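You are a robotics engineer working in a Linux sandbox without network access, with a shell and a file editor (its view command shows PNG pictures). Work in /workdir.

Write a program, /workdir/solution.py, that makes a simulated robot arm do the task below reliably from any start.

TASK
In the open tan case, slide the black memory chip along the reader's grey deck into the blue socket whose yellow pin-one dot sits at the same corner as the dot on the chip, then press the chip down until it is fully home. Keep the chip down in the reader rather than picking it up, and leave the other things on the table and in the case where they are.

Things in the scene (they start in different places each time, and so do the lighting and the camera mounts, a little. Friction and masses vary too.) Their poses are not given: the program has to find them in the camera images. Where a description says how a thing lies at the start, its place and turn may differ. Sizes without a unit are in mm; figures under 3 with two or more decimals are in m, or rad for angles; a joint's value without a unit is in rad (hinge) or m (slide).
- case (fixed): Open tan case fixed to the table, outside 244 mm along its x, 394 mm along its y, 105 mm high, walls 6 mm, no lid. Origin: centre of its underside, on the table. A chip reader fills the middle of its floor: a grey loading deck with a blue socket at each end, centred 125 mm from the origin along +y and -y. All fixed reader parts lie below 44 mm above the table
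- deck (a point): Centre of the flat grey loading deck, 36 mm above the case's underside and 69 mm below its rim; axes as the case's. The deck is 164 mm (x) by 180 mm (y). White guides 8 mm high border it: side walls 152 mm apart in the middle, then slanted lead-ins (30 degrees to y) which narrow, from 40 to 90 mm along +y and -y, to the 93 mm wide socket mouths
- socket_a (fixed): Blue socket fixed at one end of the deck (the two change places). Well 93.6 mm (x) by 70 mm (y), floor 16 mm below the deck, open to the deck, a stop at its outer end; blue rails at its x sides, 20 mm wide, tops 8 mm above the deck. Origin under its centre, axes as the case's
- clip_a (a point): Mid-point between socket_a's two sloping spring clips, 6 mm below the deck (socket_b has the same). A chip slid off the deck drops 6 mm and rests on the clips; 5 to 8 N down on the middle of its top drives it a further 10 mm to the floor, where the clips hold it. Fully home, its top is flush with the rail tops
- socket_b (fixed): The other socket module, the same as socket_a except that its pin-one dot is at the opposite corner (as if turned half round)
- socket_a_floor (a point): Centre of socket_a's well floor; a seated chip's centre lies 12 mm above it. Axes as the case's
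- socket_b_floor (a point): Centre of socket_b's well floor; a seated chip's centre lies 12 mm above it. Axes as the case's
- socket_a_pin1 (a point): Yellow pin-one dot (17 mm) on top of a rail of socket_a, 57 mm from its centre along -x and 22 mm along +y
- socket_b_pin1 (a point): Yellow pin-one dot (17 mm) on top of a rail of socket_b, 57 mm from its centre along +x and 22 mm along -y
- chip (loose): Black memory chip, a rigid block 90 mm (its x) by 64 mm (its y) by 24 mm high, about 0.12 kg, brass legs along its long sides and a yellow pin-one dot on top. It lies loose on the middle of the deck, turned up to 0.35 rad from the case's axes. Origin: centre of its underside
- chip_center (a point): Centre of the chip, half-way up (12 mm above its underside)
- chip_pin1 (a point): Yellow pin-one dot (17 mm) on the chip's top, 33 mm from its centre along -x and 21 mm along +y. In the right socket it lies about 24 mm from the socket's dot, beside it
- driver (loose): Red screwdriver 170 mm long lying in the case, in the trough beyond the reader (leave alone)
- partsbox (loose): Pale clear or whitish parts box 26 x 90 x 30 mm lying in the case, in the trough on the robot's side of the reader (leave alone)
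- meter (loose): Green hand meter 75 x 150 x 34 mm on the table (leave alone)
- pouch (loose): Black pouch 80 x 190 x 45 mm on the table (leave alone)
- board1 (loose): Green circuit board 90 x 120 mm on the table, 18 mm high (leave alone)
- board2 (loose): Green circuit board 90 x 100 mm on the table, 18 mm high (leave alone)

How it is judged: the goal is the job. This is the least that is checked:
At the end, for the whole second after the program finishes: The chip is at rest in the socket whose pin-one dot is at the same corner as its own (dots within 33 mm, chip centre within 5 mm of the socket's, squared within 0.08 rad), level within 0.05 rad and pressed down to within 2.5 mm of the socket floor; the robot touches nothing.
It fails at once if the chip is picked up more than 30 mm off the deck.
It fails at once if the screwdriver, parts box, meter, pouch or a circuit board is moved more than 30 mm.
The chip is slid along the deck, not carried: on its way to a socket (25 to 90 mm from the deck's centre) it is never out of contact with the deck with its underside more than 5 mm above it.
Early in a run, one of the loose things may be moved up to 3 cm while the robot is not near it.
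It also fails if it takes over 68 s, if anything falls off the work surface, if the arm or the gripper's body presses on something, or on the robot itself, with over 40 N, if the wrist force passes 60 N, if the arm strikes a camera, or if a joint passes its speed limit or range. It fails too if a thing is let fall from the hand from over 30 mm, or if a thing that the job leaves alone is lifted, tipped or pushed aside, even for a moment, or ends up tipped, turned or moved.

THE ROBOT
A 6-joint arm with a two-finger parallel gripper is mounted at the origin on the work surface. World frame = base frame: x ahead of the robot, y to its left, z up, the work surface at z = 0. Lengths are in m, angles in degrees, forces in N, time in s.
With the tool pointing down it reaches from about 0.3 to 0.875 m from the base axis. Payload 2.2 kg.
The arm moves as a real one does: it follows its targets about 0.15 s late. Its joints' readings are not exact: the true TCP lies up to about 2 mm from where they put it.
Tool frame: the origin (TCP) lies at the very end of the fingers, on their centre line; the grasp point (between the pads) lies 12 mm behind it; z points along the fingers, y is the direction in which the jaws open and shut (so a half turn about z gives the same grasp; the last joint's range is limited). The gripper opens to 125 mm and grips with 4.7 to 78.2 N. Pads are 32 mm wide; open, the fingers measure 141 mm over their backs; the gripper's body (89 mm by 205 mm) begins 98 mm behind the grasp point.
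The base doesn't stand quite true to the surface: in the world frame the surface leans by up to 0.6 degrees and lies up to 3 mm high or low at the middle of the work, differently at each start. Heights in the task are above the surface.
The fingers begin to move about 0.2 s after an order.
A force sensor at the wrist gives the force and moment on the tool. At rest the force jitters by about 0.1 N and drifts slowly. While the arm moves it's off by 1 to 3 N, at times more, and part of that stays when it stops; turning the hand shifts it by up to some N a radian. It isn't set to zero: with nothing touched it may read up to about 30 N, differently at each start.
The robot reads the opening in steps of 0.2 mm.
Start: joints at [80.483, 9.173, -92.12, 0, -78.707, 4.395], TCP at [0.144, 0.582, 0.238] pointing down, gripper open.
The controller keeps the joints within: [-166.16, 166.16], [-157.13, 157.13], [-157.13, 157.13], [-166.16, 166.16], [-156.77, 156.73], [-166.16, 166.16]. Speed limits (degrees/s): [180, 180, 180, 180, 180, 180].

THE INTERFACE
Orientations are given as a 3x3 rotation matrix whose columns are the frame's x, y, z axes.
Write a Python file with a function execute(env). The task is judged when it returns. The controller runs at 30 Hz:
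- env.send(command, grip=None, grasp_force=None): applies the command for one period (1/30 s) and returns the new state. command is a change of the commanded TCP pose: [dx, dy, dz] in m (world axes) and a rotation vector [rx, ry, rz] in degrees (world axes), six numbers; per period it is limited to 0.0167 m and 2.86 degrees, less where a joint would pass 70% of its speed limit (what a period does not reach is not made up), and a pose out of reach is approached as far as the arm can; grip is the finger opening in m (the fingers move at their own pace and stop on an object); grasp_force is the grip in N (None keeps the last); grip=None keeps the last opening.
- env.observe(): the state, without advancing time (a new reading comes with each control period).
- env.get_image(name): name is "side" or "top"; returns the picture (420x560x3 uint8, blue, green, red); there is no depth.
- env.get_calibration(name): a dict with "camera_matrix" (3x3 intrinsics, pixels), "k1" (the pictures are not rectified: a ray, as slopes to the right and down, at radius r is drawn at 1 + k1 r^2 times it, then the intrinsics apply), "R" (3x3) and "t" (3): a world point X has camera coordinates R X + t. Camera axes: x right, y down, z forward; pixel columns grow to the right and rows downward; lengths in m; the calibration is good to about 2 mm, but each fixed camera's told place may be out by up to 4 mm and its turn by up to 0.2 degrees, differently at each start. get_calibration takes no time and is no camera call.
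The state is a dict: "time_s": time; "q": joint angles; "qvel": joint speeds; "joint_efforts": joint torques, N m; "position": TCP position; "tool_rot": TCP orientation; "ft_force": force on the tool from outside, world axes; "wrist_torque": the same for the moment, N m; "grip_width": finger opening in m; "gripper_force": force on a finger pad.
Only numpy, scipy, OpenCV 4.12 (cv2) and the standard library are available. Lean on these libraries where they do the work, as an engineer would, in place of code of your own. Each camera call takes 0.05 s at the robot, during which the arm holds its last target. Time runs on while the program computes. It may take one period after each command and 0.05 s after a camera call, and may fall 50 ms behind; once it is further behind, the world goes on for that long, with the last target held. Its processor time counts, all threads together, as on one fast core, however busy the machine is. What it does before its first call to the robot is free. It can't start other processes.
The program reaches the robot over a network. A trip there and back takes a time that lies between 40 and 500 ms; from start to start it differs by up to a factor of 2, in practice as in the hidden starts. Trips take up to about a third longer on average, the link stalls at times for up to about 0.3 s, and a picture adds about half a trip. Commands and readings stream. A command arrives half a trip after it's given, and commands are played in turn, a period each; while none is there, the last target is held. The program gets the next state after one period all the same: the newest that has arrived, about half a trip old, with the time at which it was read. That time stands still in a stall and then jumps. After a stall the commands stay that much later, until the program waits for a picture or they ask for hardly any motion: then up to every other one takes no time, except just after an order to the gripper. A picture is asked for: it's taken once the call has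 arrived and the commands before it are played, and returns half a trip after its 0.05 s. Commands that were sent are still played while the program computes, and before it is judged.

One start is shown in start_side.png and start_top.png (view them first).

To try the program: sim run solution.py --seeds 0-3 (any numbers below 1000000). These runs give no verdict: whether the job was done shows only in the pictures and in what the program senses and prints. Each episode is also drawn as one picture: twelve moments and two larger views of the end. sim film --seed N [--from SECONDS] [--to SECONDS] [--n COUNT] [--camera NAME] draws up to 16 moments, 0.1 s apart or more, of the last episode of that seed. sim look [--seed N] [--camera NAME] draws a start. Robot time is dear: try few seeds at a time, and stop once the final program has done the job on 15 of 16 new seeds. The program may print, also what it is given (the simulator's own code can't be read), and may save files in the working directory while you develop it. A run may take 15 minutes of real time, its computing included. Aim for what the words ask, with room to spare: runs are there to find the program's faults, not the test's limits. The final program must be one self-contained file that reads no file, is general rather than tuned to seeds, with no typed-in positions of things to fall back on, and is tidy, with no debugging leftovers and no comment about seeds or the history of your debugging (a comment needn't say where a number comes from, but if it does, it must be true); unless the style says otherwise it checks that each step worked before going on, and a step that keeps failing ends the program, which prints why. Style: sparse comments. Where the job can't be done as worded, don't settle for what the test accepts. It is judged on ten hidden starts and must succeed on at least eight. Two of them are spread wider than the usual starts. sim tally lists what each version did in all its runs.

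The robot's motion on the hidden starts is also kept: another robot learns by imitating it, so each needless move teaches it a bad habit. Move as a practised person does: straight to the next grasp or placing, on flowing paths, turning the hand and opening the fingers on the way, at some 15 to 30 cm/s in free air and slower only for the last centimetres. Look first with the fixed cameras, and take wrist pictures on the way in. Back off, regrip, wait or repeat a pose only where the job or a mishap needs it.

View /workdir/start_side.png

View /workdir/start_top.png

```bash
cd /workdir; ls -la; sim --help; sim run --help; sim look --help; nproc; python3 -V
```

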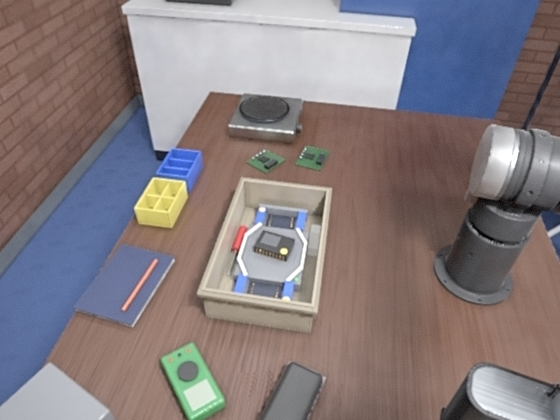

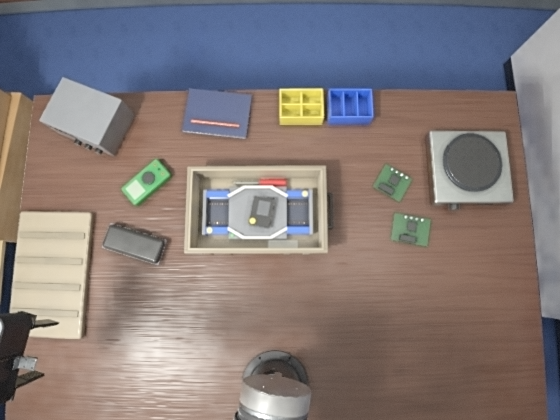

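```text
total 608
drwxr-xr-x  3 agent agent   4096 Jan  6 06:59 .
drwxr-xr-x 23 root  root    4096 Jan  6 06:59 ..
drwxr-xr-x  2 agent agent   4096 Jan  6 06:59 pics
-rw-r--r--  1 agent agent 316818 Jan  1  1970 start_side.png
-rw-r--r--  1 agent agent 289250 Jan  1  1970 start_top.png
usage: sim [-h] {run,look,film,tally} ...

positional arguments:
  {run,look,film,tally}

options:
  -h, --help            show this help message and exit
usage: sim run [-h] [--seeds SEEDS] [--film] program

positional arguments:
  program

options:
  -h, --help     show this help message and exit
  --seeds SEEDS
  --film
usage: sim look [-h] [--seed SEED] [--camera CAMERA]

options:
  -h, --help       show this help message and exit
  --seed SEED
  --camera CAMERA
4
Python 3.13.15
```

```bash
cd /workdir; python3 -c "
import cv2,numpy as np
a=cv2.imread('start_top.png')[150:270,170:345];b=cv2.imread('start_side.png')[170:340,180:355]
cv2.imwrite('z.png',np.vstack([cv2.resize(a,None,fx=6,fy=6,interpolation=cv2.INTER_CUBIC),cv2.resize(b,None,fx=6,fy=6,interpolation=cv2.INTER_CUBIC)]))"
sim look --seed 1; sim look --seed 2 --camera top; ls pics; sim film --help; sim tally
```

View /workdir/z.png

```text
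picture: /workdir/pics/look_1.png
picture: /workdir/pics/look_2.png
look_1.png
look_2.png
usage: sim film [-h] [--seed SEED] [--from START] [--to STOP] [--n N]
                [--camera CAMERA]

options:
  -h, --help       show this help message and exit
  --seed SEED
  --from START
  --to STOP
  --n N
  --camera CAMERA
no runs yet
```

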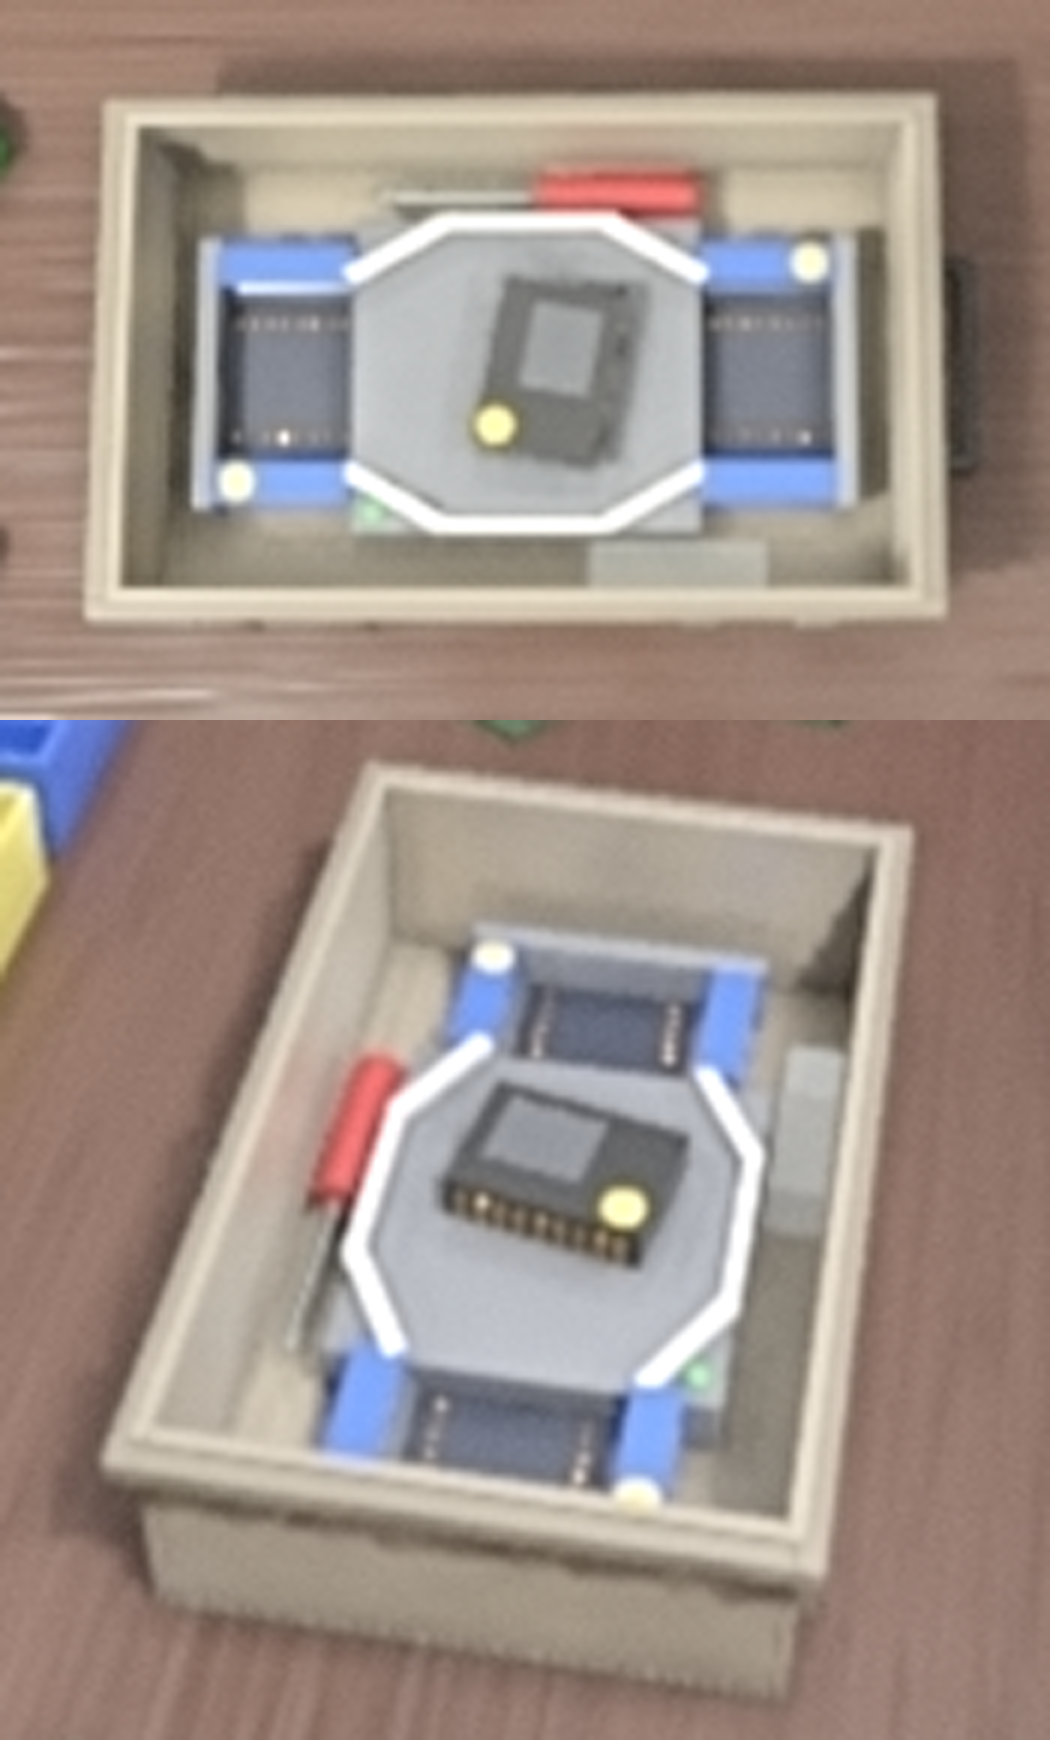

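```bash
cd /workdir; mkdir -p data; cat > grab.py <<'E'
import pickle,time,numpy as np,os
def execute(env):
    s=env.observe()
    d={'s':s}
    for n in('top','side'):
        d[n]=env.get_image(n); d['c'+n]=env.get_calibration(n)
        print(n,env.observe()['time_s'])
    k=len(os.listdir('/workdir/data'))
    pickle.dump(d,open(f'/workdir/data/{k}.pkl','wb'))
    np.set_printoptions(precision=4,suppress=True)
    if k<2: print(s,d['ctop'],d['cside'])
E
sim run grab.py --seeds 0-7; ls data pics
```

View /workdir/pics/look_1.png

```text
seed 0: ran (1.72 s)
  peaks (forces smoothed over 0.04 s; joint_speed as a share of its limit): {'wrist_N': 0.15, 'joint_speed': 0.0}
  printed:
    top 0.1333
    side 0.3583
seed 1: ran (1.68 s)
  peaks (forces smoothed over 0.04 s; joint_speed as a share of its limit): {'wrist_N': 0.16, 'joint_speed': 0.0}
  printed:
    top 0.1333
    side 0.3333
    {'time_s': 0.0, 'q': array([ 80.4919,   9.5401, -92.1247,   0.144 , -78.7086,   4.3951]), 'qvel': array([ 0.0565,  0.0183, -0.1225,  0.0242,  0.197 ,  0.1164]), 'joint_efforts': array([ -0.3292, -39.909 ,  33.9312,  -1.8938,   0.0263,   0.0175]), 'position': array([0.1431, 0.5819, 0.2345]), 'tool_rot': array([[ 0.2408,  0.9706, -0.0035],
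           [ 0.9706, -0.2408, -0.006 ],
           [-0.0067, -0.002 , -1.    ]]), 'ft_force': array([ 1.1012, -6.9365, -3.1573]), 'wrist_torque': array([-0.0728,  0.0269, -0.0709]), 'gripper_force': 0.0, 'grip_width': 0.12509499999999998} {'camera_matrix': array([[385.4021,   0.    , 284.1554],
           [  0.    , 385.4021, 207.0018],
           [  0.    ,   0.    ,   1.    ]]), 'k1': -0.07557166587627588, 'R': array([[ 0.0143, -0.9995,  0.0285],
           [-0.9864, -0.0188, -0.1632],
           [ 0.1637, -0.0257, -0.9862]]), 't': array([-0.069 ,  0.5278,  1.1168])} {'camera_matrix': array([[424.4871,   0.    , 278.5354],
           [  0.    , 424.4871, 214.2727],
           [  0.    ,   0.    ,   1.    ]]), 'k1': -0.03538790058333097, 'R': array([[-0.9941, -0.1086,  0.0062],
           [-0.0795,  0.6865, -0.7227],
           [ 0.0742, -0.719 , -0.6911]]), 't': array([0.4998, 0.1282, 1.1235])}
seed 2: ran (1.72 s)
  peaks (forces smoothed over 0.04 s; joint_speed as a share of its limit): {'wrist_N': 0.83, 'joint_speed': 0.0}
  printed:
    top 0.225
    side 0.375
    {'time_s': 0.0, 'q': array([ 80.4881,   9.5312, -92.6875,   0.1338, -78.7113,   4.396 ]), 'qvel': array([-0.0896,  0.3257, -0.5436,  0.1622, -0.1   , -0.1014]), 'joint_efforts': array([  0.1032, -40.0847,  29.8425,  -1.7985,  -0.1326,  -0.0135]), 'position': array([0.1423, 0.5769, 0.2294]), 'tool_rot': array([[ 0.2408,  0.9706, -0.0049],
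           [ 0.9704, -0.2408, -0.0156],
           [-0.0164, -0.001 , -0.9999]]), 'ft_force': array([ -0.2822,  -2.6699, -10.5017]), 'wrist_torque': array([ 0.0739,  0.1513, -0.0391]), 'gripper_force': 0.0, 'grip_width': 0.12509499999999998} {'camera_matrix': array([[385.4021,   0.    , 284.1554],
           [  0.    , 385.4021, 207.0018],
           [  0.    ,   0.    ,   1.    ]]), 'k1': -0.07557166587627588, 'R': array([[ 0.0027, -0.9993, -0.0371],
           [-0.986 ,  0.0036, -0.167 ],
           [ 0.167 ,  0.0371, -0.9853]]), 't': array([-0.0237,  0.5166,  1.1171])} {'camera_matrix': array([[424.4871,   0.    , 278.5354],
           [  0.    , 424.4871, 214.2727],
           [  0.    ,   0.    ,   1.    ]]), 'k1': -0.03538790058333097, 'R': array([[-0.9877, -0.1561,  0.0103],
           [-0.1157,  0.6848, -0.7195],
           [ 0.1053, -0.7119, -0.6944]]), 't': array([0.5067, 0.1461, 1.1211])}
seed 3: ran (1.63 s)
  peaks (forces smoothed over 0.04 s; joint_speed as a share of its limit): {'wrist_N': 0.11, 'joint_speed': 0.0}
  printed:
    top 0.1167
    side 0.3
seed 4: ran (1.62 s)
  peaks (forces smoothed over 0.04 s; joint_speed as a share of its limit): {'wrist_N': 0.8, 'joint_speed': 0.0}
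  printed:
    top 0.125
    side 0.2667
seed 5: ran (1.81 s)
  peaks (forces smoothed over 0.04 s; joint_speed as a share of its limit): {'wrist_N': 0.13, 'joint_speed': 0.0}
  printed:
    top 0.1083
    side 0.4833
seed 6: ran (1.61 s)
  peaks (forces smoothed over 0.04 s; joint_speed as a share of its limit): {'wrist_N': 0.84, 'joint_speed': 0.0}
  printed:
    top 0.1167
    side 0.275
seed 7: ran (1.62 s)
  peaks (forces smoothed over 0.04 s; joint_speed as a share of its limit): {'wrist_N': 0.11, 'joint_speed': 0.0}
  printed:
    top 0.1167
    side 0.2917
8 run
data:
0.pkl
1.pkl
2.pkl
3.pkl
4.pkl
5.pkl
6.pkl
7.pkl

pics:
look_1.png
look_2.png
```

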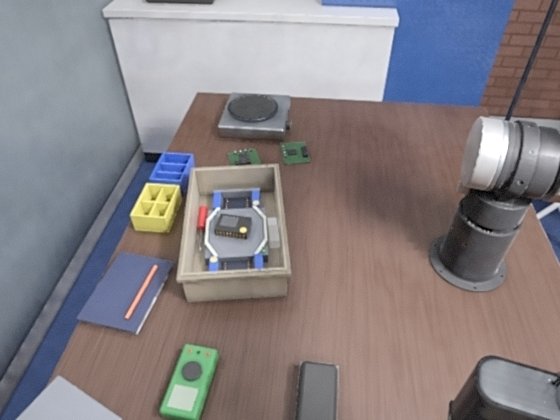

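```bash
cd /workdir; cat > mont.py <<'E'
import pickle,cv2,numpy as np,sys,glob
def proj(c,P):
    X=P@c['R'].T+c['t'];u=X[...,:2]/X[...,2:];u=u*(1+c['k1']*(u**2).sum(-1,keepdims=True));K=c['camera_matrix'];return u*[K[0,0],K[1,1]]+K[:2,2]
T=[]
for k in range(8):
    d=pickle.load(open(f'data/{k}.pkl','rb'));row=[]
    for n in('top','side'):
        x,y=np.meshgrid(np.arange(.76,.32,-.00125),np.arange(.28,-.28,-.00125),indexing='ij')
        p=proj(d['c'+n],np.stack([x,y,x*0+.044],-1)).astype('f4')
        row.append(cv2.remap(d[n],p[...,0],p[...,1],cv2.INTER_CUBIC))
    T.append(np.hstack(row))
cv2.imwrite('z.png',np.vstack([np.hstack(T[i:i+2]) for i in range(0,8,2)]))
E
python3 mont.py
```

View /workdir/z.png

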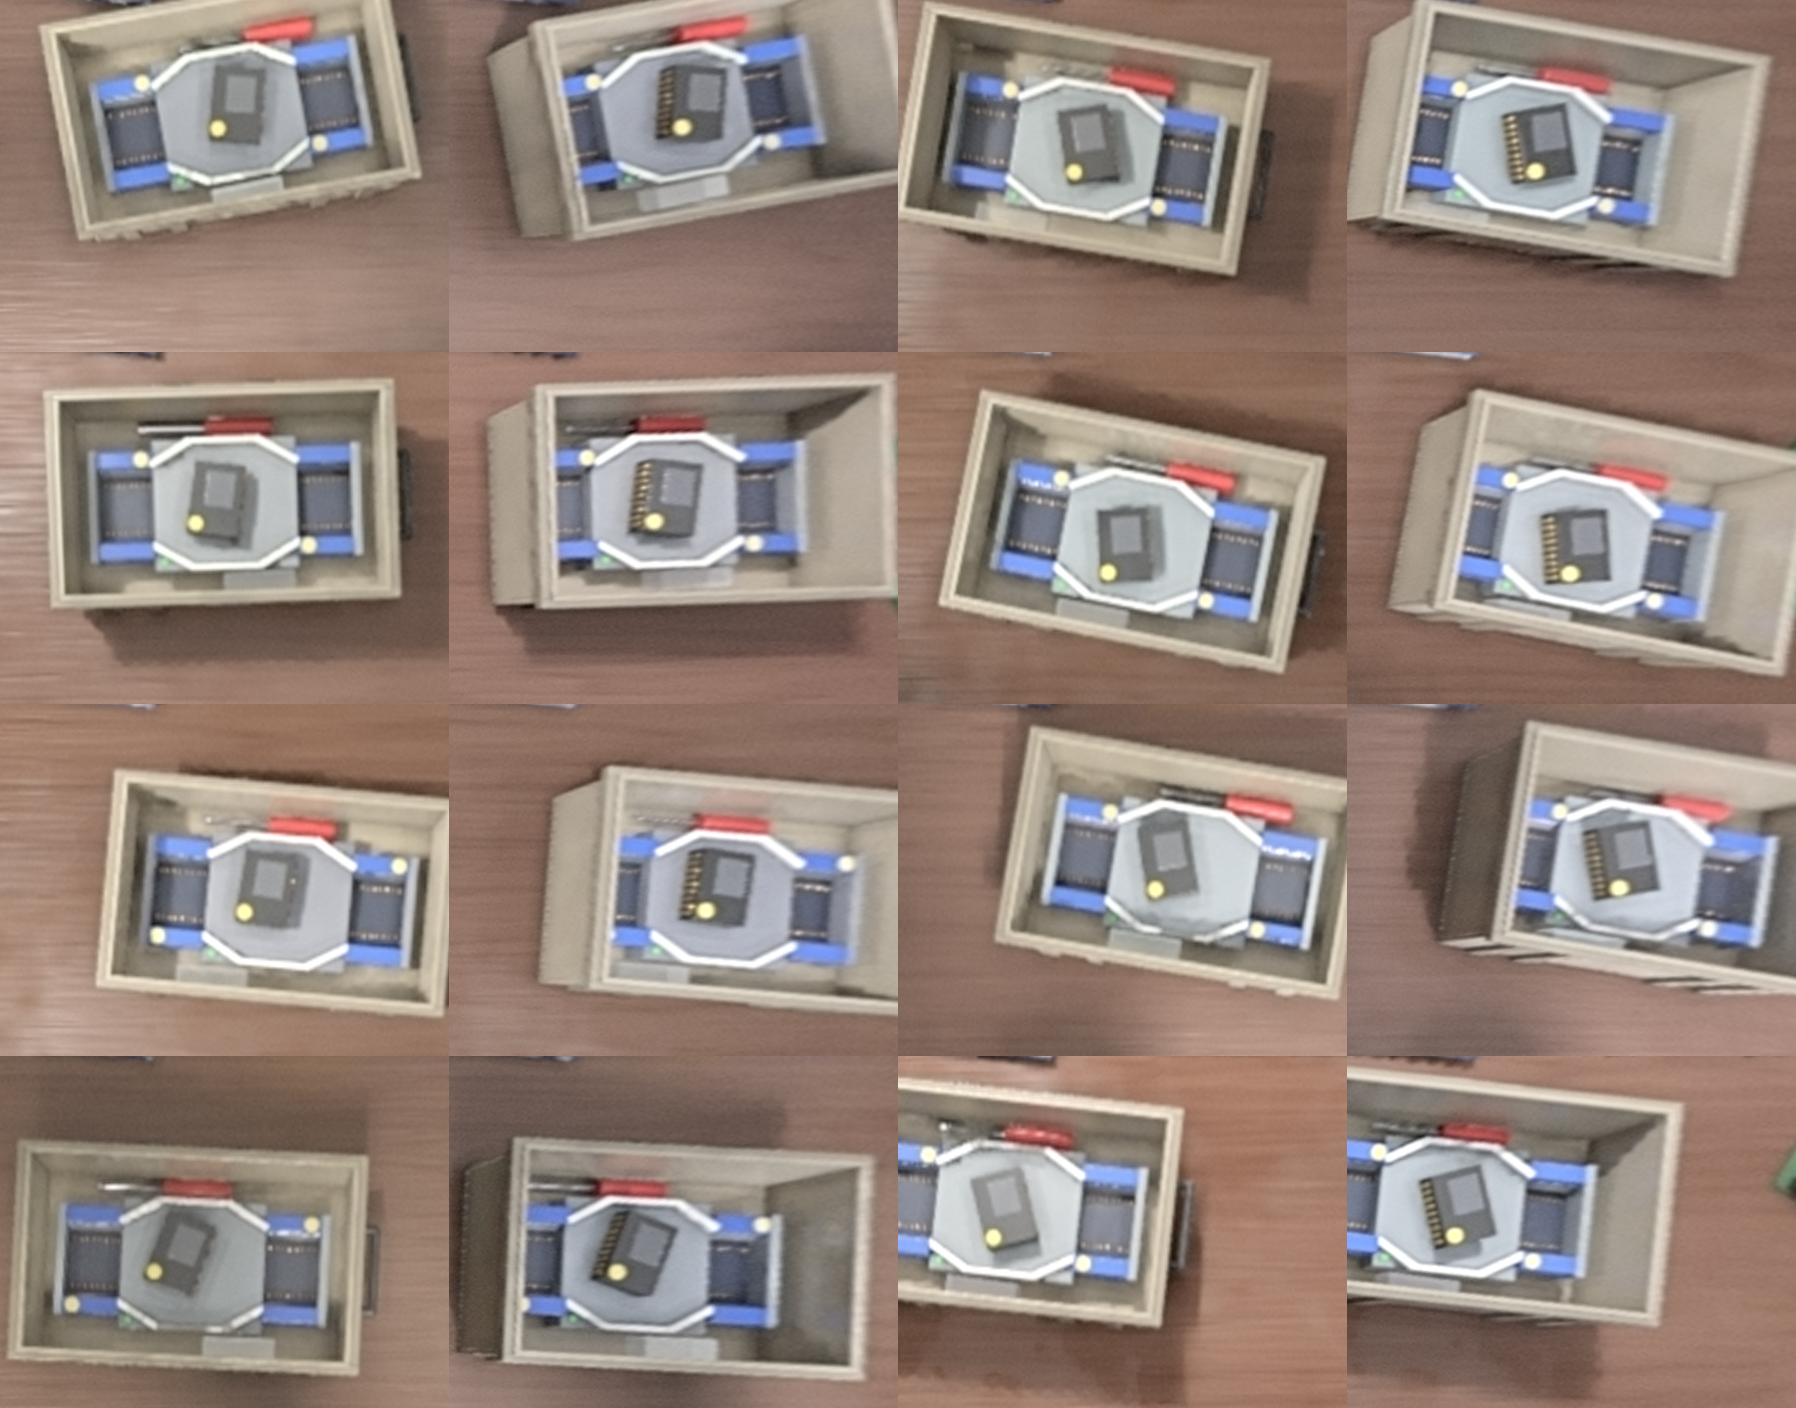

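```bash
cd /workdir; cat > vis.py <<'E'
import itertools
import cv2
import numpy as np
from scipy import ndimage

DECK_Z, RAIL_Z, CHIP_TOP_Z = 0.036, 0.044, 0.060
SOCKET_Y = 0.125
SOCKET_DOT = np.array([-0.057, 0.022])
CHIP_DOT = np.array([-0.033, 0.021])
CHIP_HALF = np.array([0.045, 0.032])

class Failure(Exception):
    pass

def rot2(a):
    return np.array([[np.cos(a), -np.sin(a)], [np.sin(a), np.cos(a)]])

def wrap(a):
    return (a + np.pi) % (2 * np.pi) - np.pi

def grid(xs, ys):
    return np.stack(np.meshgrid(xs, ys, indexing="ij"), -1)

class View:
    """One picture, sampled on horizontal planes of the world."""

    def __init__(self, env, name):
        self.cal = env.get_calibration(name)
        self.eye = -np.asarray(self.cal["R"]).T @ self.cal["t"]
        b, g, r = cv2.split(env.get_image(name).astype(np.float32))
        self.grey = (b + g + r) / 3
        self.yellow = np.minimum(r, g) - b
        self.blue = b - np.maximum(r, g)

    def sample(self, channel, xy, z):
        R, K = np.asarray(self.cal["R"]), np.asarray(self.cal["camera_matrix"])
        cam = xy @ R[:, :2].T + (z * R[:, 2] + self.cal["t"])
        u = cam[..., :2] / cam[..., 2:]
        u = u * (1 + self.cal["k1"] * (u * u).sum(-1, keepdims=True))
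        px = (u * np.diag(K)[:2] + K[:2, 2]).astype(np.float32)
        out = cv2.remap(channel, px.reshape(-1, px.shape[-2], 2), None, cv2.INTER_LINEAR)
        return out.reshape(xy.shape[:-1])

    def dots(self, centre, reach, z, count):
        """The strongest yellow spots of a pin-one dot's size around centre."""
        step = 0.003
        axis = np.arange(-reach, reach, step)
        xy = centre + grid(axis, axis)
        yellow = np.maximum(self.sample(self.yellow, xy, z), 0)
        ring = cv2.circle(np.zeros((13, 13), np.uint8), (6, 6), 5, 1)
        spot = cv2.GaussianBlur(yellow, (0, 0), 1.2) - cv2.filter2D(yellow, -1, ring / ring.sum())
        peak = (spot == ndimage.maximum_filter(spot, 7)) & (spot > 15)
        return xy[peak][np.argsort(-spot[peak])[:count]]

    def dot_centre(self, guess, z):
        axis = np.linspace(-0.012, 0.012, 25)
        disc = grid(axis, axis).reshape(-1, 2)
        disc = disc[np.hypot(*disc.T) <= 0.012]
        for _ in range(4):
            yellow = self.sample(self.yellow, guess + disc, z)
            top = np.percentile(yellow, 90)
            if top < 20:
                raise Failure("a pin-one dot is not visible")
            weight = np.clip(yellow / top - 0.3, 0, 0.4)
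            guess = guess + weight @ disc / weight.sum()
        return guess

def find_reader(view):
    """Centre and yaw of the reader, and the end (+1 or -1) whose dot is at -x, +y."""
    rails = grid([-0.057, 0.057], [-0.135, -0.125, -0.115, 0.115, 0.125, 0.135])
    wells = grid([-0.02, 0, 0.02], [-0.125, 0.125])
    walls = grid([-0.079, 0.079], [-0.03, 0, 0.03])
    found = []
    for a, b in itertools.combinations(view.dots(np.array([0.55, 0.0]), 0.5, RAIL_Z, 25), 2):
        for end in (1, -1):
            dot = SOCKET_DOT + [0, end * SOCKET_Y]
            if abs(np.hypot(*(a - b)) - 2 * np.hypot(*dot)) > 0.01:
                continue
            centre, turn = (a + b) / 2, rot2(heading(a - b) - heading(dot))
            at = lambda channel, xy: view.sample(channel, centre + xy @ turn.T, RAIL_Z)
            blue = np.median(at(view.blue, rails).reshape(4, 3), axis=1)
            score = min(np.sort(blue)[1], at(view.grey, walls).mean() - at(view.grey, wells).mean())
            found.append((score, end, a, b))
    if not found or max(f[0] for f in found) < 25:
        raise Failure("the reader is not in the top picture")
    print(sorted([round(float(f[0])) for f in found])[-3:],end=' ')
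    _, end, a, b = max(found, key=lambda f: f[0])
    a, b = view.dot_centre(a, RAIL_Z), view.dot_centre(b, RAIL_Z)
    print('len',round(1e3*(np.hypot(*(a-b))-2*np.hypot(*(SOCKET_DOT + [0, end * SOCKET_Y]))),1),end=' ')
    return (a + b) / 2, heading(a - b) - heading(SOCKET_DOT + [0, end * SOCKET_Y]), end

def heading(v):
    return np.arctan2(v[1], v[0])
E
cat > t1.py <<'E'
from vis import *
import pickle,time
np.set_printoptions(precision=1,suppress=True)
class E:
    def __init__(s,k): s.d=pickle.load(open(f'data/{k}.pkl','rb'))
    def get_image(s,n): return s.d[n]
    def get_calibration(s,n): return s.d['c'+n]
if __name__=='__main__':
  T=[]
  for k in range(8):
    e=E(k);t=time.time();top,side=View(e,'top'),View(e,'side')
    c,yaw,end=find_reader(top);yaw=wrap(2*yaw)/2
    ds=[v.dot_centre(v.dots(c,.07,.06,1)[0],.06) for v in(top,side)]
    print(c*1e3,round(yaw,3),end,(ds[1]-ds[0])*1e3,round(time.time()-t,3),top.eye*1e3,side.eye*1e3)
    ax=np.arange(.1,-.1,-.0005)
    row=[]
    for v,n in((top,'top'),(side,'side')):
        xy=c+grid(ax,ax)@rot2(yaw).T
        row.append(v.sample(v.grey,xy,.044 if n=='top' else .06))
    T.append(np.hstack(row))
  cv2.imwrite('z.png',np.vstack([np.hstack(T[i:i+2]) for i in range(0,8,2)]))
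E
python3 t1.py
```

View /workdir/z.png

```text
[-34, -31, 83] len -1.8 [620.8  -8. ] 0.169 -1 [ 1.5 -2.7] 0.024 [ 338.8  -30.3 1189.5] [423.6 774.  866. ]
[-58, 75] len -0.2 [575.9  47. ] -0.175 -1 [1.3 1.2] 0.02 [ 322.9  -66.9 1186. ] [399.4 777.1 878.4]
[-61, -51, 73] len -1.8 [572.8  -0.7] 0.027 -1 [2.1 4.8] 0.018 [ 342.1  -65.8 1216.2] [408.9 782.  860.9]
[-53, -51, 86] len -0.3 [526.8 -14.5] -0.205 -1 [-1.  -0.5] 0.017 [ 327.3  -57.6 1207.2] [400.2 771.  877.4]
[-59, -57, 81] len 3.0 [515.7 -67.4] -0.084 1 [2.4 0.7] 0.016 [ 332.   -61.8 1218.8] [407.7 765.6 889. ]
[-100, -42, 74] len -0.6 [552.9 -76.8] -0.183 -1 [ 1.6 -1.9] 0.019 [ 352.4  -57.7 1216.7] [398.2 787.2 866. ]
[-31, 62] len 2.7 [500.8  40.6] -0.045 1 [ 0.  -0.8] 0.019 [ 332.9  -49.  1188.9] [408.5 796.2 859.8]
[74] len -0.1 [569.  145.5] -0.115 -1 [ 2.9 -0.6] 0.018 [ 308.7  -60.5 1196.3] [389.1 761.8 870.1]
[ WARN:0@0.473] global loadsave.cpp:1063 imwrite_ Unsupported depth image for selected encoder is fallbacked to CV_8U.
```

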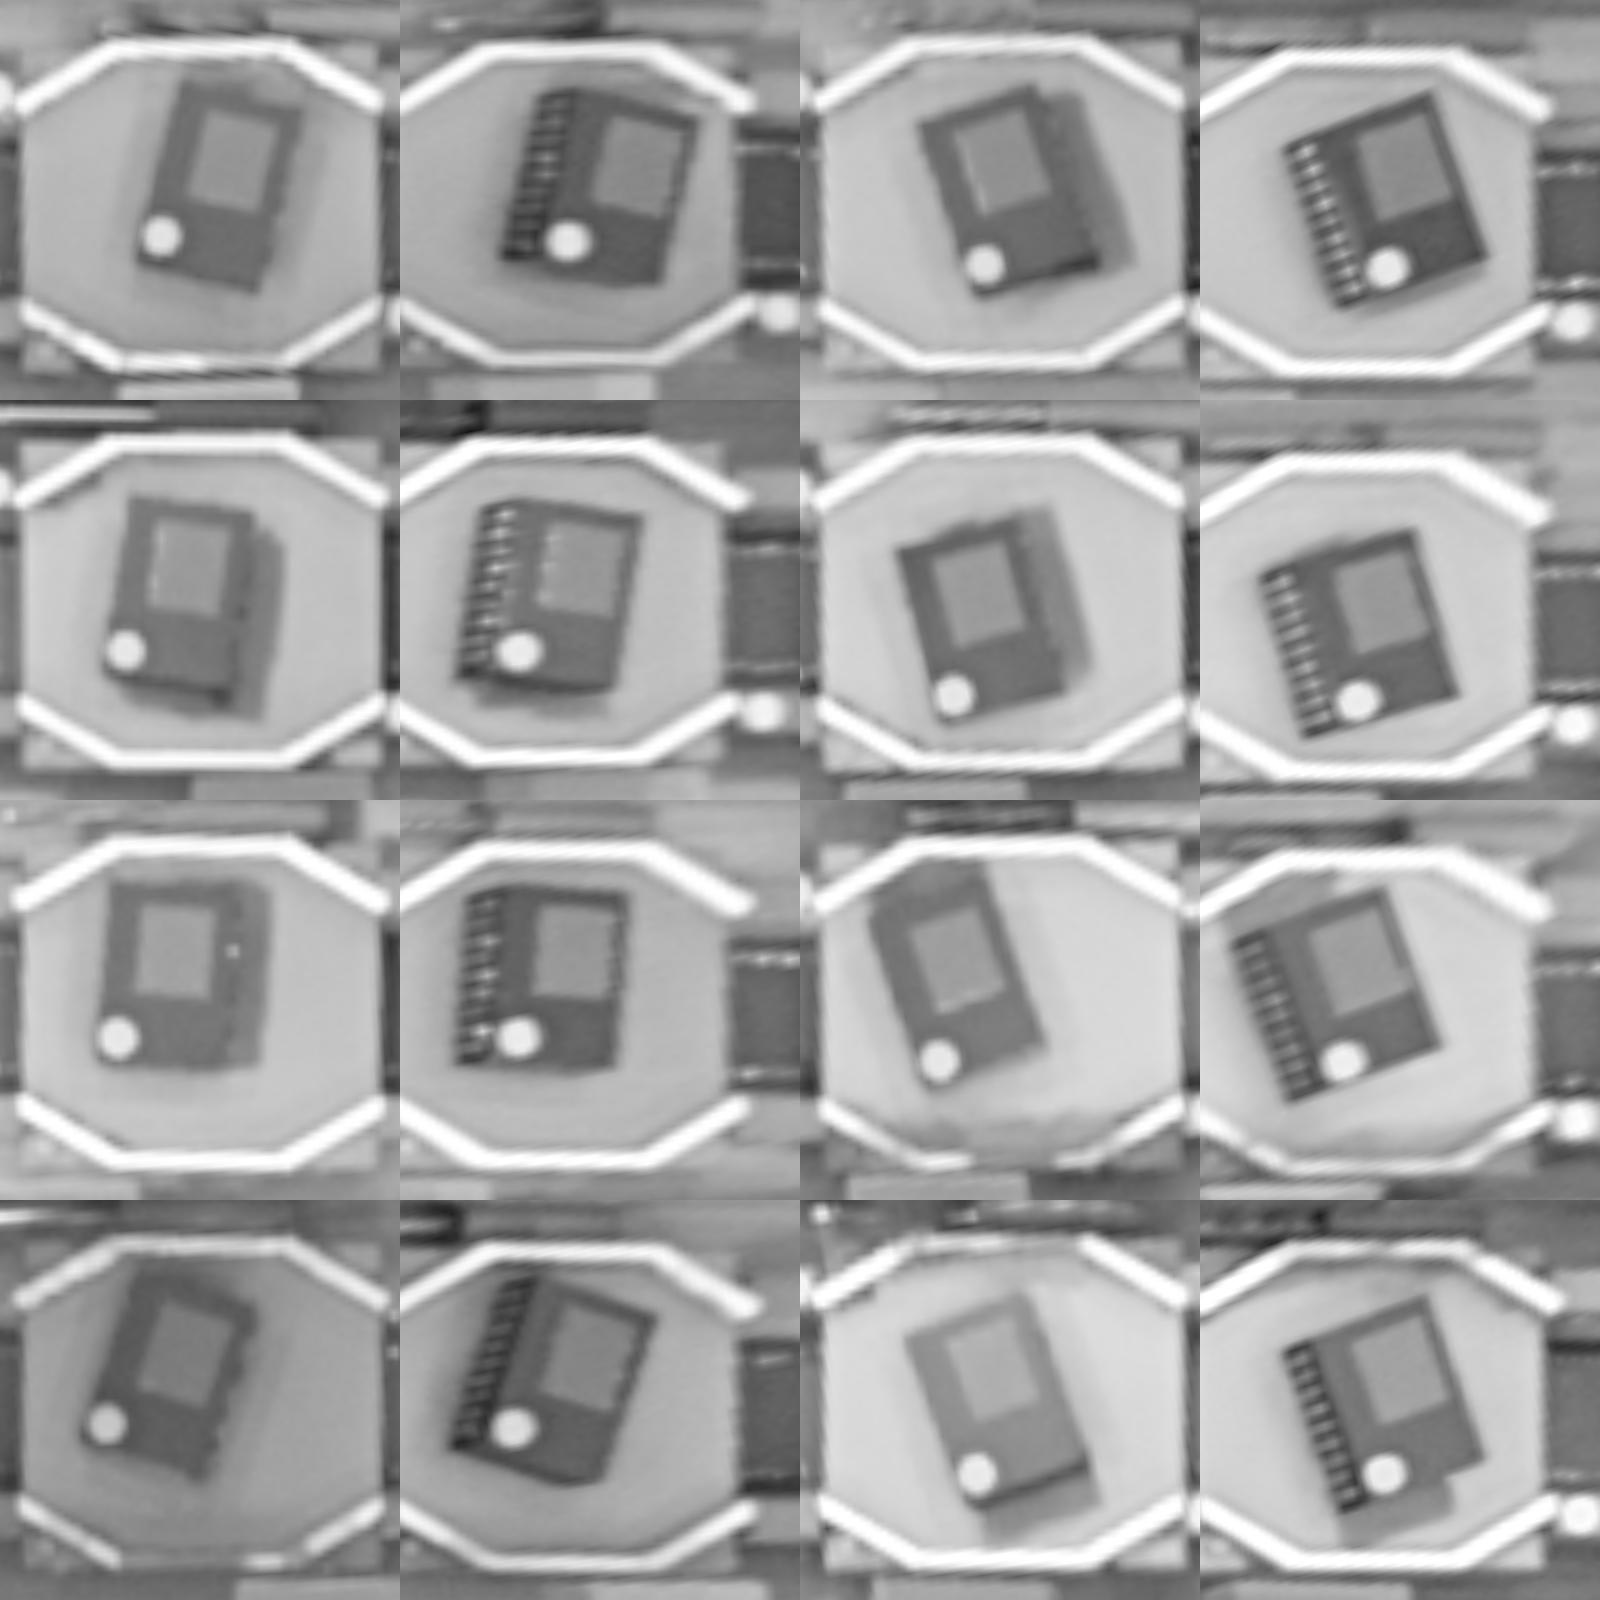

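```bash
cd /workdir; cat > t2.py <<'E'
from t1 import *
def rect(c,h):
    t=np.linspace(-.85,.85,14);P=[];N=[]
    for n in np.array([[1,0],[-1,0],[0,1],[0,-1]]):
        P.append(c+h*(n+t[:,None]*n[::-1]));N.append(np.tile(n,(14,1)))
    return np.vstack(P),np.vstack(N)
def yaw_of(v,dot,lab=None):
    A=np.radians(np.arange(-180,180,.5));R=np.moveaxis(rot2(A),-1,0)
    def con(c,h):
        P,N=rect(c,h)
        f=lambda Q:v.sample(v.grey,dot+(Q-CHIP_DOT)@R.transpose(0,2,1),.06)
        return np.clip(f(P+.002*N)-f(P-.002*N),-40,40).mean(1)
    s=con(0,CHIP_HALF)
    if lab is not None: s=s-con(*lab)
    return A[s.argmax()],s.max()
acc=[0,0];G=0
for k in range(8):
    e=E(k);top,side=View(e,'top'),View(e,'side')
    c,yaw,end=find_reader(top);yaw=wrap(2*yaw)/2
    ax=np.arange(.06,-.06,-.00025)
    for i,v in enumerate((top,side)):
        d=v.dot_centre(v.dots(c,.07,.06,1)[0],.06);a,s=yaw_of(v,d)
        a2,s2=yaw_of(v,d,(np.array([.013,-.003]),np.array([.023,.019])))
        print('| %.3f %.0f %.3f %.0f'%(a,s,a2,s2),end=' ')
        acc[i]+=v.sample(v.grey,d+(grid(ax,ax)-CHIP_DOT)@rot2(a).T,.06)/8
    # guide ridge offsets
    out=[]
    for sx in(1,-1):
      for (p,q) in (((.079,-.03),(.079,.03)),((.0735,.05),(.056,.08)),((.0735,-.05),(.056,-.08))):
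        p=np.array(p)*[sx,1];q=np.array(q)*[sx,1];o=np.arange(-.008,.008,.0001)
        xy=p+np.linspace(0,1,20)[None,:,None]*(q-p)+o[:,None,None]*[1,0]
        pr=top.sample(top.grey,c+xy@rot2(yaw).T,.044).mean(1);w=np.maximum(pr-(pr.max()+max(pr[0],pr[-1]))/2,0)
        out.append(w@o/w.sum()*1e3)
    out=np.array(out);print((out[:3]+out[3:])/2,(out[:3]-out[3:])/2)
cv2.imwrite('z.png',np.hstack(acc).astype('u1'))
for a in acc:
    px=a[:,220:290].mean(1);py=a[130:240].mean(0)
    for p in(px,py):
        g=np.abs(np.gradient(p));print([round(ax[i]*1e3,1) for i in range(len(g)) if g[i]==g[max(0,i-15):i+15].max() and g[i]>.5])
E
python3 t2.py
```

View /workdir/z.png

```text
[-34, -31, 83] len -1.8 | -0.105 15 -0.096 35 | -0.079 11 -0.087 35 [-2.2 -2.5 -2.3] [-0.9  0.3 -0.1]
[-58, 75] len -0.2 | 0.122 18 0.140 42 | 0.183 27 0.166 57 [-1.1 -1.3 -1.1] [-0.1  1.3  0.6]
[-61, -51, 73] len -1.8 | -0.166 15 -0.148 36 | -0.122 12 -0.122 37 [-0.3 -0.2  0. ] [-0.2  1.1  0.8]
[-53, -51, 86] len -0.3 | 0.061 28 0.044 56 | 0.113 27 0.079 53 [-1.2 -1.5 -1.1] [-0.1  1.5  0.7]
[-59, -57, 81] len 3.0 | -0.183 17 -0.183 42 | -0.148 17 -0.175 46 [-1.5 -1.3 -1.8] [-0.6  0.5  0.3]
[-100, -42, 74] len -0.6 | 0.183 24 0.140 45 | 0.209 20 0.183 39 [-1.5 -2.  -1.2] [-0.9  0.4  0.3]
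[-31, 62] len 2.7 | -0.367 17 -0.393 34 | -0.367 7 -0.384 32 [-1.3 -1.4 -1.4] [-0.4  0.6  0.9]
[74] len -0.1 | 0.201 15 0.209 30 | 0.297 19 0.227 46 [-0.2 -0.1  0.1] [-0.3  0.9  0.9]
[np.float64(60.0), np.float64(45.0), np.float64(34.5), np.float64(-10.8), np.float64(-47.8)]
[np.float64(32.5), np.float64(15.2), np.float64(-21.3), np.float64(-31.8), np.float64(-49.8)]
[np.float64(59.5), np.float64(43.5), np.float64(33.5), np.float64(-11.0), np.float64(-46.0), np.float64(-51.5)]
[np.float64(51.5), np.float64(41.7), np.float64(36.5), np.float64(15.0), np.float64(-22.8), np.float64(-30.8)]
```

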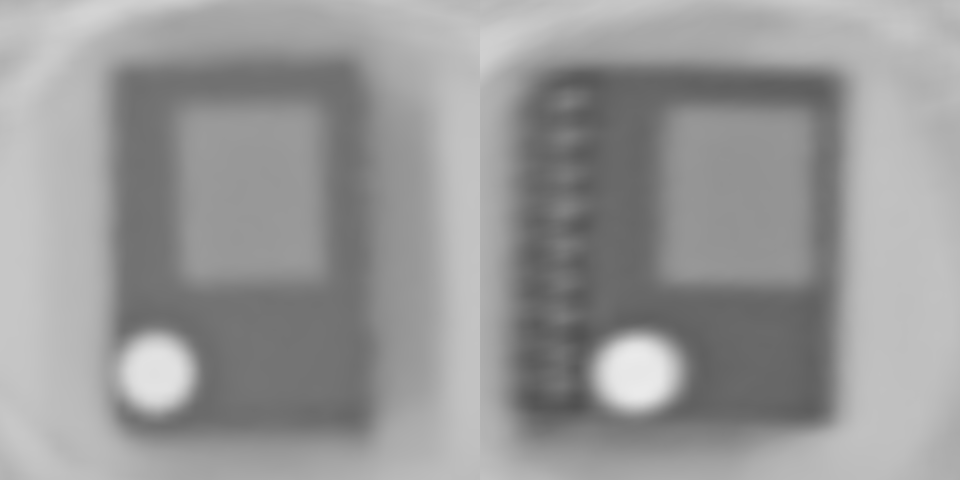

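```bash
cd /workdir; python3 - <<'E'
s=open('vis.py').read()
head=s[:s.index('    def dot_centre')]
head=head.replace("CHIP_HALF = np.array([0.045, 0.032])\n","CHIP_HALF = np.array([0.045, 0.032])\nLABEL_CENTRE, LABEL_HALF = np.array([0.012, -0.004]), np.array([0.023, 0.0185])\n")
head=head.replace("def grid(xs","def heading(v):\n    return np.arctan2(v[1], v[0])\n\ndef grid(xs")
head=head.replace("(z * R[:, 2] + self.cal[\"t\"])","np.multiply.outer(z, R[:, 2]) + self.cal[\"t\"]")
s=head+'''
# An edge model has a row per point: x, y, normal towards the darker side,
# normal out of the body, height of the edge's top and of its foot.
def line_edge(a, b, dark, top, foot, outward=1):
    a, b = np.asarray(a), np.asarray(b)
    normal = rot2(np.pi / 2) @ (b - a) / np.hypot(*(b - a))
    normal *= np.sign(normal @ dark)
    return np.array([[*(a + t * (b - a)), *normal, *(outward * normal), top, foot]
                     for t in np.linspace(0.12, 0.88, 12)])

def box_edges(centre, half, bright, top, foot):
    sign = 1 if bright else -1
    return np.vstack([line_edge(centre + half * (n + n[::-1]), centre + half * (n - n[::-1]),
                                sign * n, top, foot, sign)
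                      for n in np.array([[1, 0], [-1, 0], [0, 1], [0, -1]])])

def dot_edge(centre, z):
    normals = [rot2(a)[:, 0] for a in np.arange(16) * np.pi / 8]
    return np.array([[*(centre + 0.0085 * n), *n, *n, z, z] for n in normals])

def reader_edges(end):
    dot = SOCKET_DOT + [0, end * SOCKET_Y]
    edges = [dot_edge(dot, RAIL_Z), dot_edge(-dot, RAIL_Z)]
    guide = np.array([[0.0465, -0.09], [0.076, -0.04], [0.076, 0.04], [0.0465, 0.09]])
    for side in (1, -1):
        for a, b in itertools.pairwise(guide * [side, 1]):
            inner = line_edge(a, b, [-side, 0], RAIL_Z, DECK_Z)
            shift = -GUIDE_WIDTH * inner[0, 2:4]
            edges += [inner, line_edge(a + shift, b + shift, [side, 0], RAIL_Z, DECK_Z)]
    return np.vstack(edges)

GUIDE_WIDTH = 0.008
CHIP_EDGES = np.vstack([dot_edge(CHIP_DOT, CHIP_TOP_Z),
                        box_edges(LABEL_CENTRE, LABEL_HALF, True, CHIP_TOP_Z, CHIP_TOP_Z),
                        box_edges(np.zeros(2), CHIP_HALF, False, CHIP_TOP_Z, DECK_Z)])

def edge_profiles(view, edges, centre, yaw, offsets):
    """Brightness across each edge point; a side that faces the camera is seen down to its foot."""
    turn = rot2(yaw).T
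    points, normals = centre + edges[:, :2] @ turn, edges[:, 2:4] @ turn
    facing = edges[:, 4:6] @ turn @ (view.eye[:2] - centre) > 0
    z = np.where(facing, edges[:, 7], edges[:, 6])
    return view.sample(view.grey, points[:, None] + offsets[:, None] * normals[:, None], z[:, None])

def edge_contrast(view, edges, centre, yaw):
    sides = edge_profiles(view, edges, centre, yaw, np.array([-0.002, 0.002]))
    return np.clip(sides[:, 0] - sides[:, 1], -30, 30).mean()

def fit_edges(view, edges, centre, yaw):
    offsets = np.linspace(-0.0045, 0.0045, 19)
    middles = (offsets[1:] + offsets[:-1]) / 2
    (x, y), (nx, ny) = edges[:, :2].T, edges[:, 2:4].T
    jacobian = np.column_stack([nx, ny, x * ny - y * nx])
    for _ in range(8):
        fall = np.maximum(-np.diff(edge_profiles(view, edges, centre, yaw, offsets)), 0)
        miss = fall ** 2 @ middles / ((fall ** 2).sum(1) + 1e-6)
        weight = np.minimum(fall.sum(1) / 40, 1) / np.hypot(1, miss / 0.0015)
        step = np.linalg.lstsq(jacobian * weight[:, None], miss * weight, rcond=None)[0]
        centre, yaw = centre + rot2(yaw) @ step[:2], yaw + step[2]
    return centre, yaw

def find_reader(view):
    """Centre and yaw of the reader, and the end (+1 or -1) whose dot is at -x, +y."""
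    rails = grid([-0.057, 0.057], [-0.135, -0.125, -0.115, 0.115, 0.125, 0.135])
    spots = view.dots(WORKSPACE_CENTRE, 0.5, RAIL_Z, 25)
    found = []
    for end in (1, -1):
        dot, edges = SOCKET_DOT + [0, end * SOCKET_Y], reader_edges(end)
        for a, b in itertools.combinations(spots, 2):
            if abs(np.hypot(*(a - b)) - 2 * np.hypot(*dot)) > 0.012:
                continue
            centre, yaw = (a + b) / 2, heading(a - b) - heading(dot)
            if np.median(view.sample(view.blue, centre + rails @ rot2(yaw).T, RAIL_Z)) > 20:
                centre, yaw = fit_edges(view, edges, centre, yaw)
                found.append((edge_contrast(view, edges, centre, yaw), centre, yaw, end))
    return max(found, key=lambda f: f[0])

def find_chip(view, deck_centre):
    found = []
    for dot in view.dots(deck_centre, 0.1, CHIP_TOP_Z, 3):
        poses = [(dot - rot2(a) @ CHIP_DOT, a) for a in np.radians(np.arange(-180, 180, 4))]
        pose = fit_edges(view, CHIP_EDGES, *max(poses, key=lambda p: edge_contrast(view, CHIP_EDGES, *p)))
        found.append((edge_contrast(view, CHIP_EDGES, *pose), *pose))
    print([round(float(f[0])) for f in found],end='')
    return max(found, key=lambda f: f[0])
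WORKSPACE_CENTRE=np.array([.55,0])
'''
open('vis.py','w').write(s)
E
cat > t3.py <<'E'
from t1 import *
import vis
np.set_printoptions(precision=1,suppress=True,sign=' ')
import glob
for k in range(len(glob.glob('data/*.pkl'))):
    e=E(k);t=time.time();top,side=View(e,'top'),View(e,'side')
    s,c,yaw,end=find_reader(top);yaw=wrap(2*yaw)/2
    ed=reader_edges(end)[32:]
    c2,yaw2=fit_edges(side,ed,c,yaw)
    a=find_chip(top,c);b=find_chip(side,c)
    ra=rot2(-yaw)@(a[1]-c);rb=rot2(-yaw2)@(b[1]-c2)
    print('\n  ',k,'%.0f %.0f dyaw %.3f'%(s,edge_contrast(side,ed,c2,yaw2),yaw2-yaw),(c2-c)*1e3,'chip',ra*1e3,(rb-ra)*1e3,'%.3f %.3f t %.2f'%(a[2]-yaw,b[2]-a[2],time.time()-t))
E
python3 t3.py
```

```text
[24][28]
   0 29 30 dyaw -0.008 [ 1.7 -5.9] chip [ 6.3 -9.3] [ 0.6  4.1] -0.253 -0.008 t 0.05
[25, 9, 19][29]
   1 30 30 dyaw -0.002 [ 1.4 -2.1] chip [ 3.  -4.2] [-0.9  4.2] 0.328 -0.006 t 0.06
[23, 15, 8][27, 8]
   2 30 30 dyaw 0.005 [ 2.7  1.5] chip [  0.5  10.4] [-0.  4.] -0.143 -0.016 t 0.06
[27, 6, 15][29, 7]
   3 30 30 dyaw -0.002 [-1.5 -2.1] chip [-11.2   9.4] [-0.6  3.5] 0.274 -0.011 t 0.06
[24][29]
   4 30 30 dyaw 0.003 [ 2.4 -1.7] chip [ 11.3  17. ] [-0.4  3.1] -0.055 -0.013 t 0.04
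[24, 15, 7][28]
   5 26 27 dyaw -0.004 [ 1.3 -4.7] chip [  6.6  21.2] [-0.7  4.8] 0.329 0.002 t 0.05
[20][28]
   6 28 30 dyaw -0.015 [ 0.3 -3.5] chip [ 11.7  14.4] [-0.6  3.5] -0.311 -0.012 t 0.04
[23, 13, 10][27]
   7 29 30 dyaw 0.011 [ 2.7 -3.5] chip [-3. -1.] [ 0.5  3.6] 0.354 -0.012 t 0.05
```

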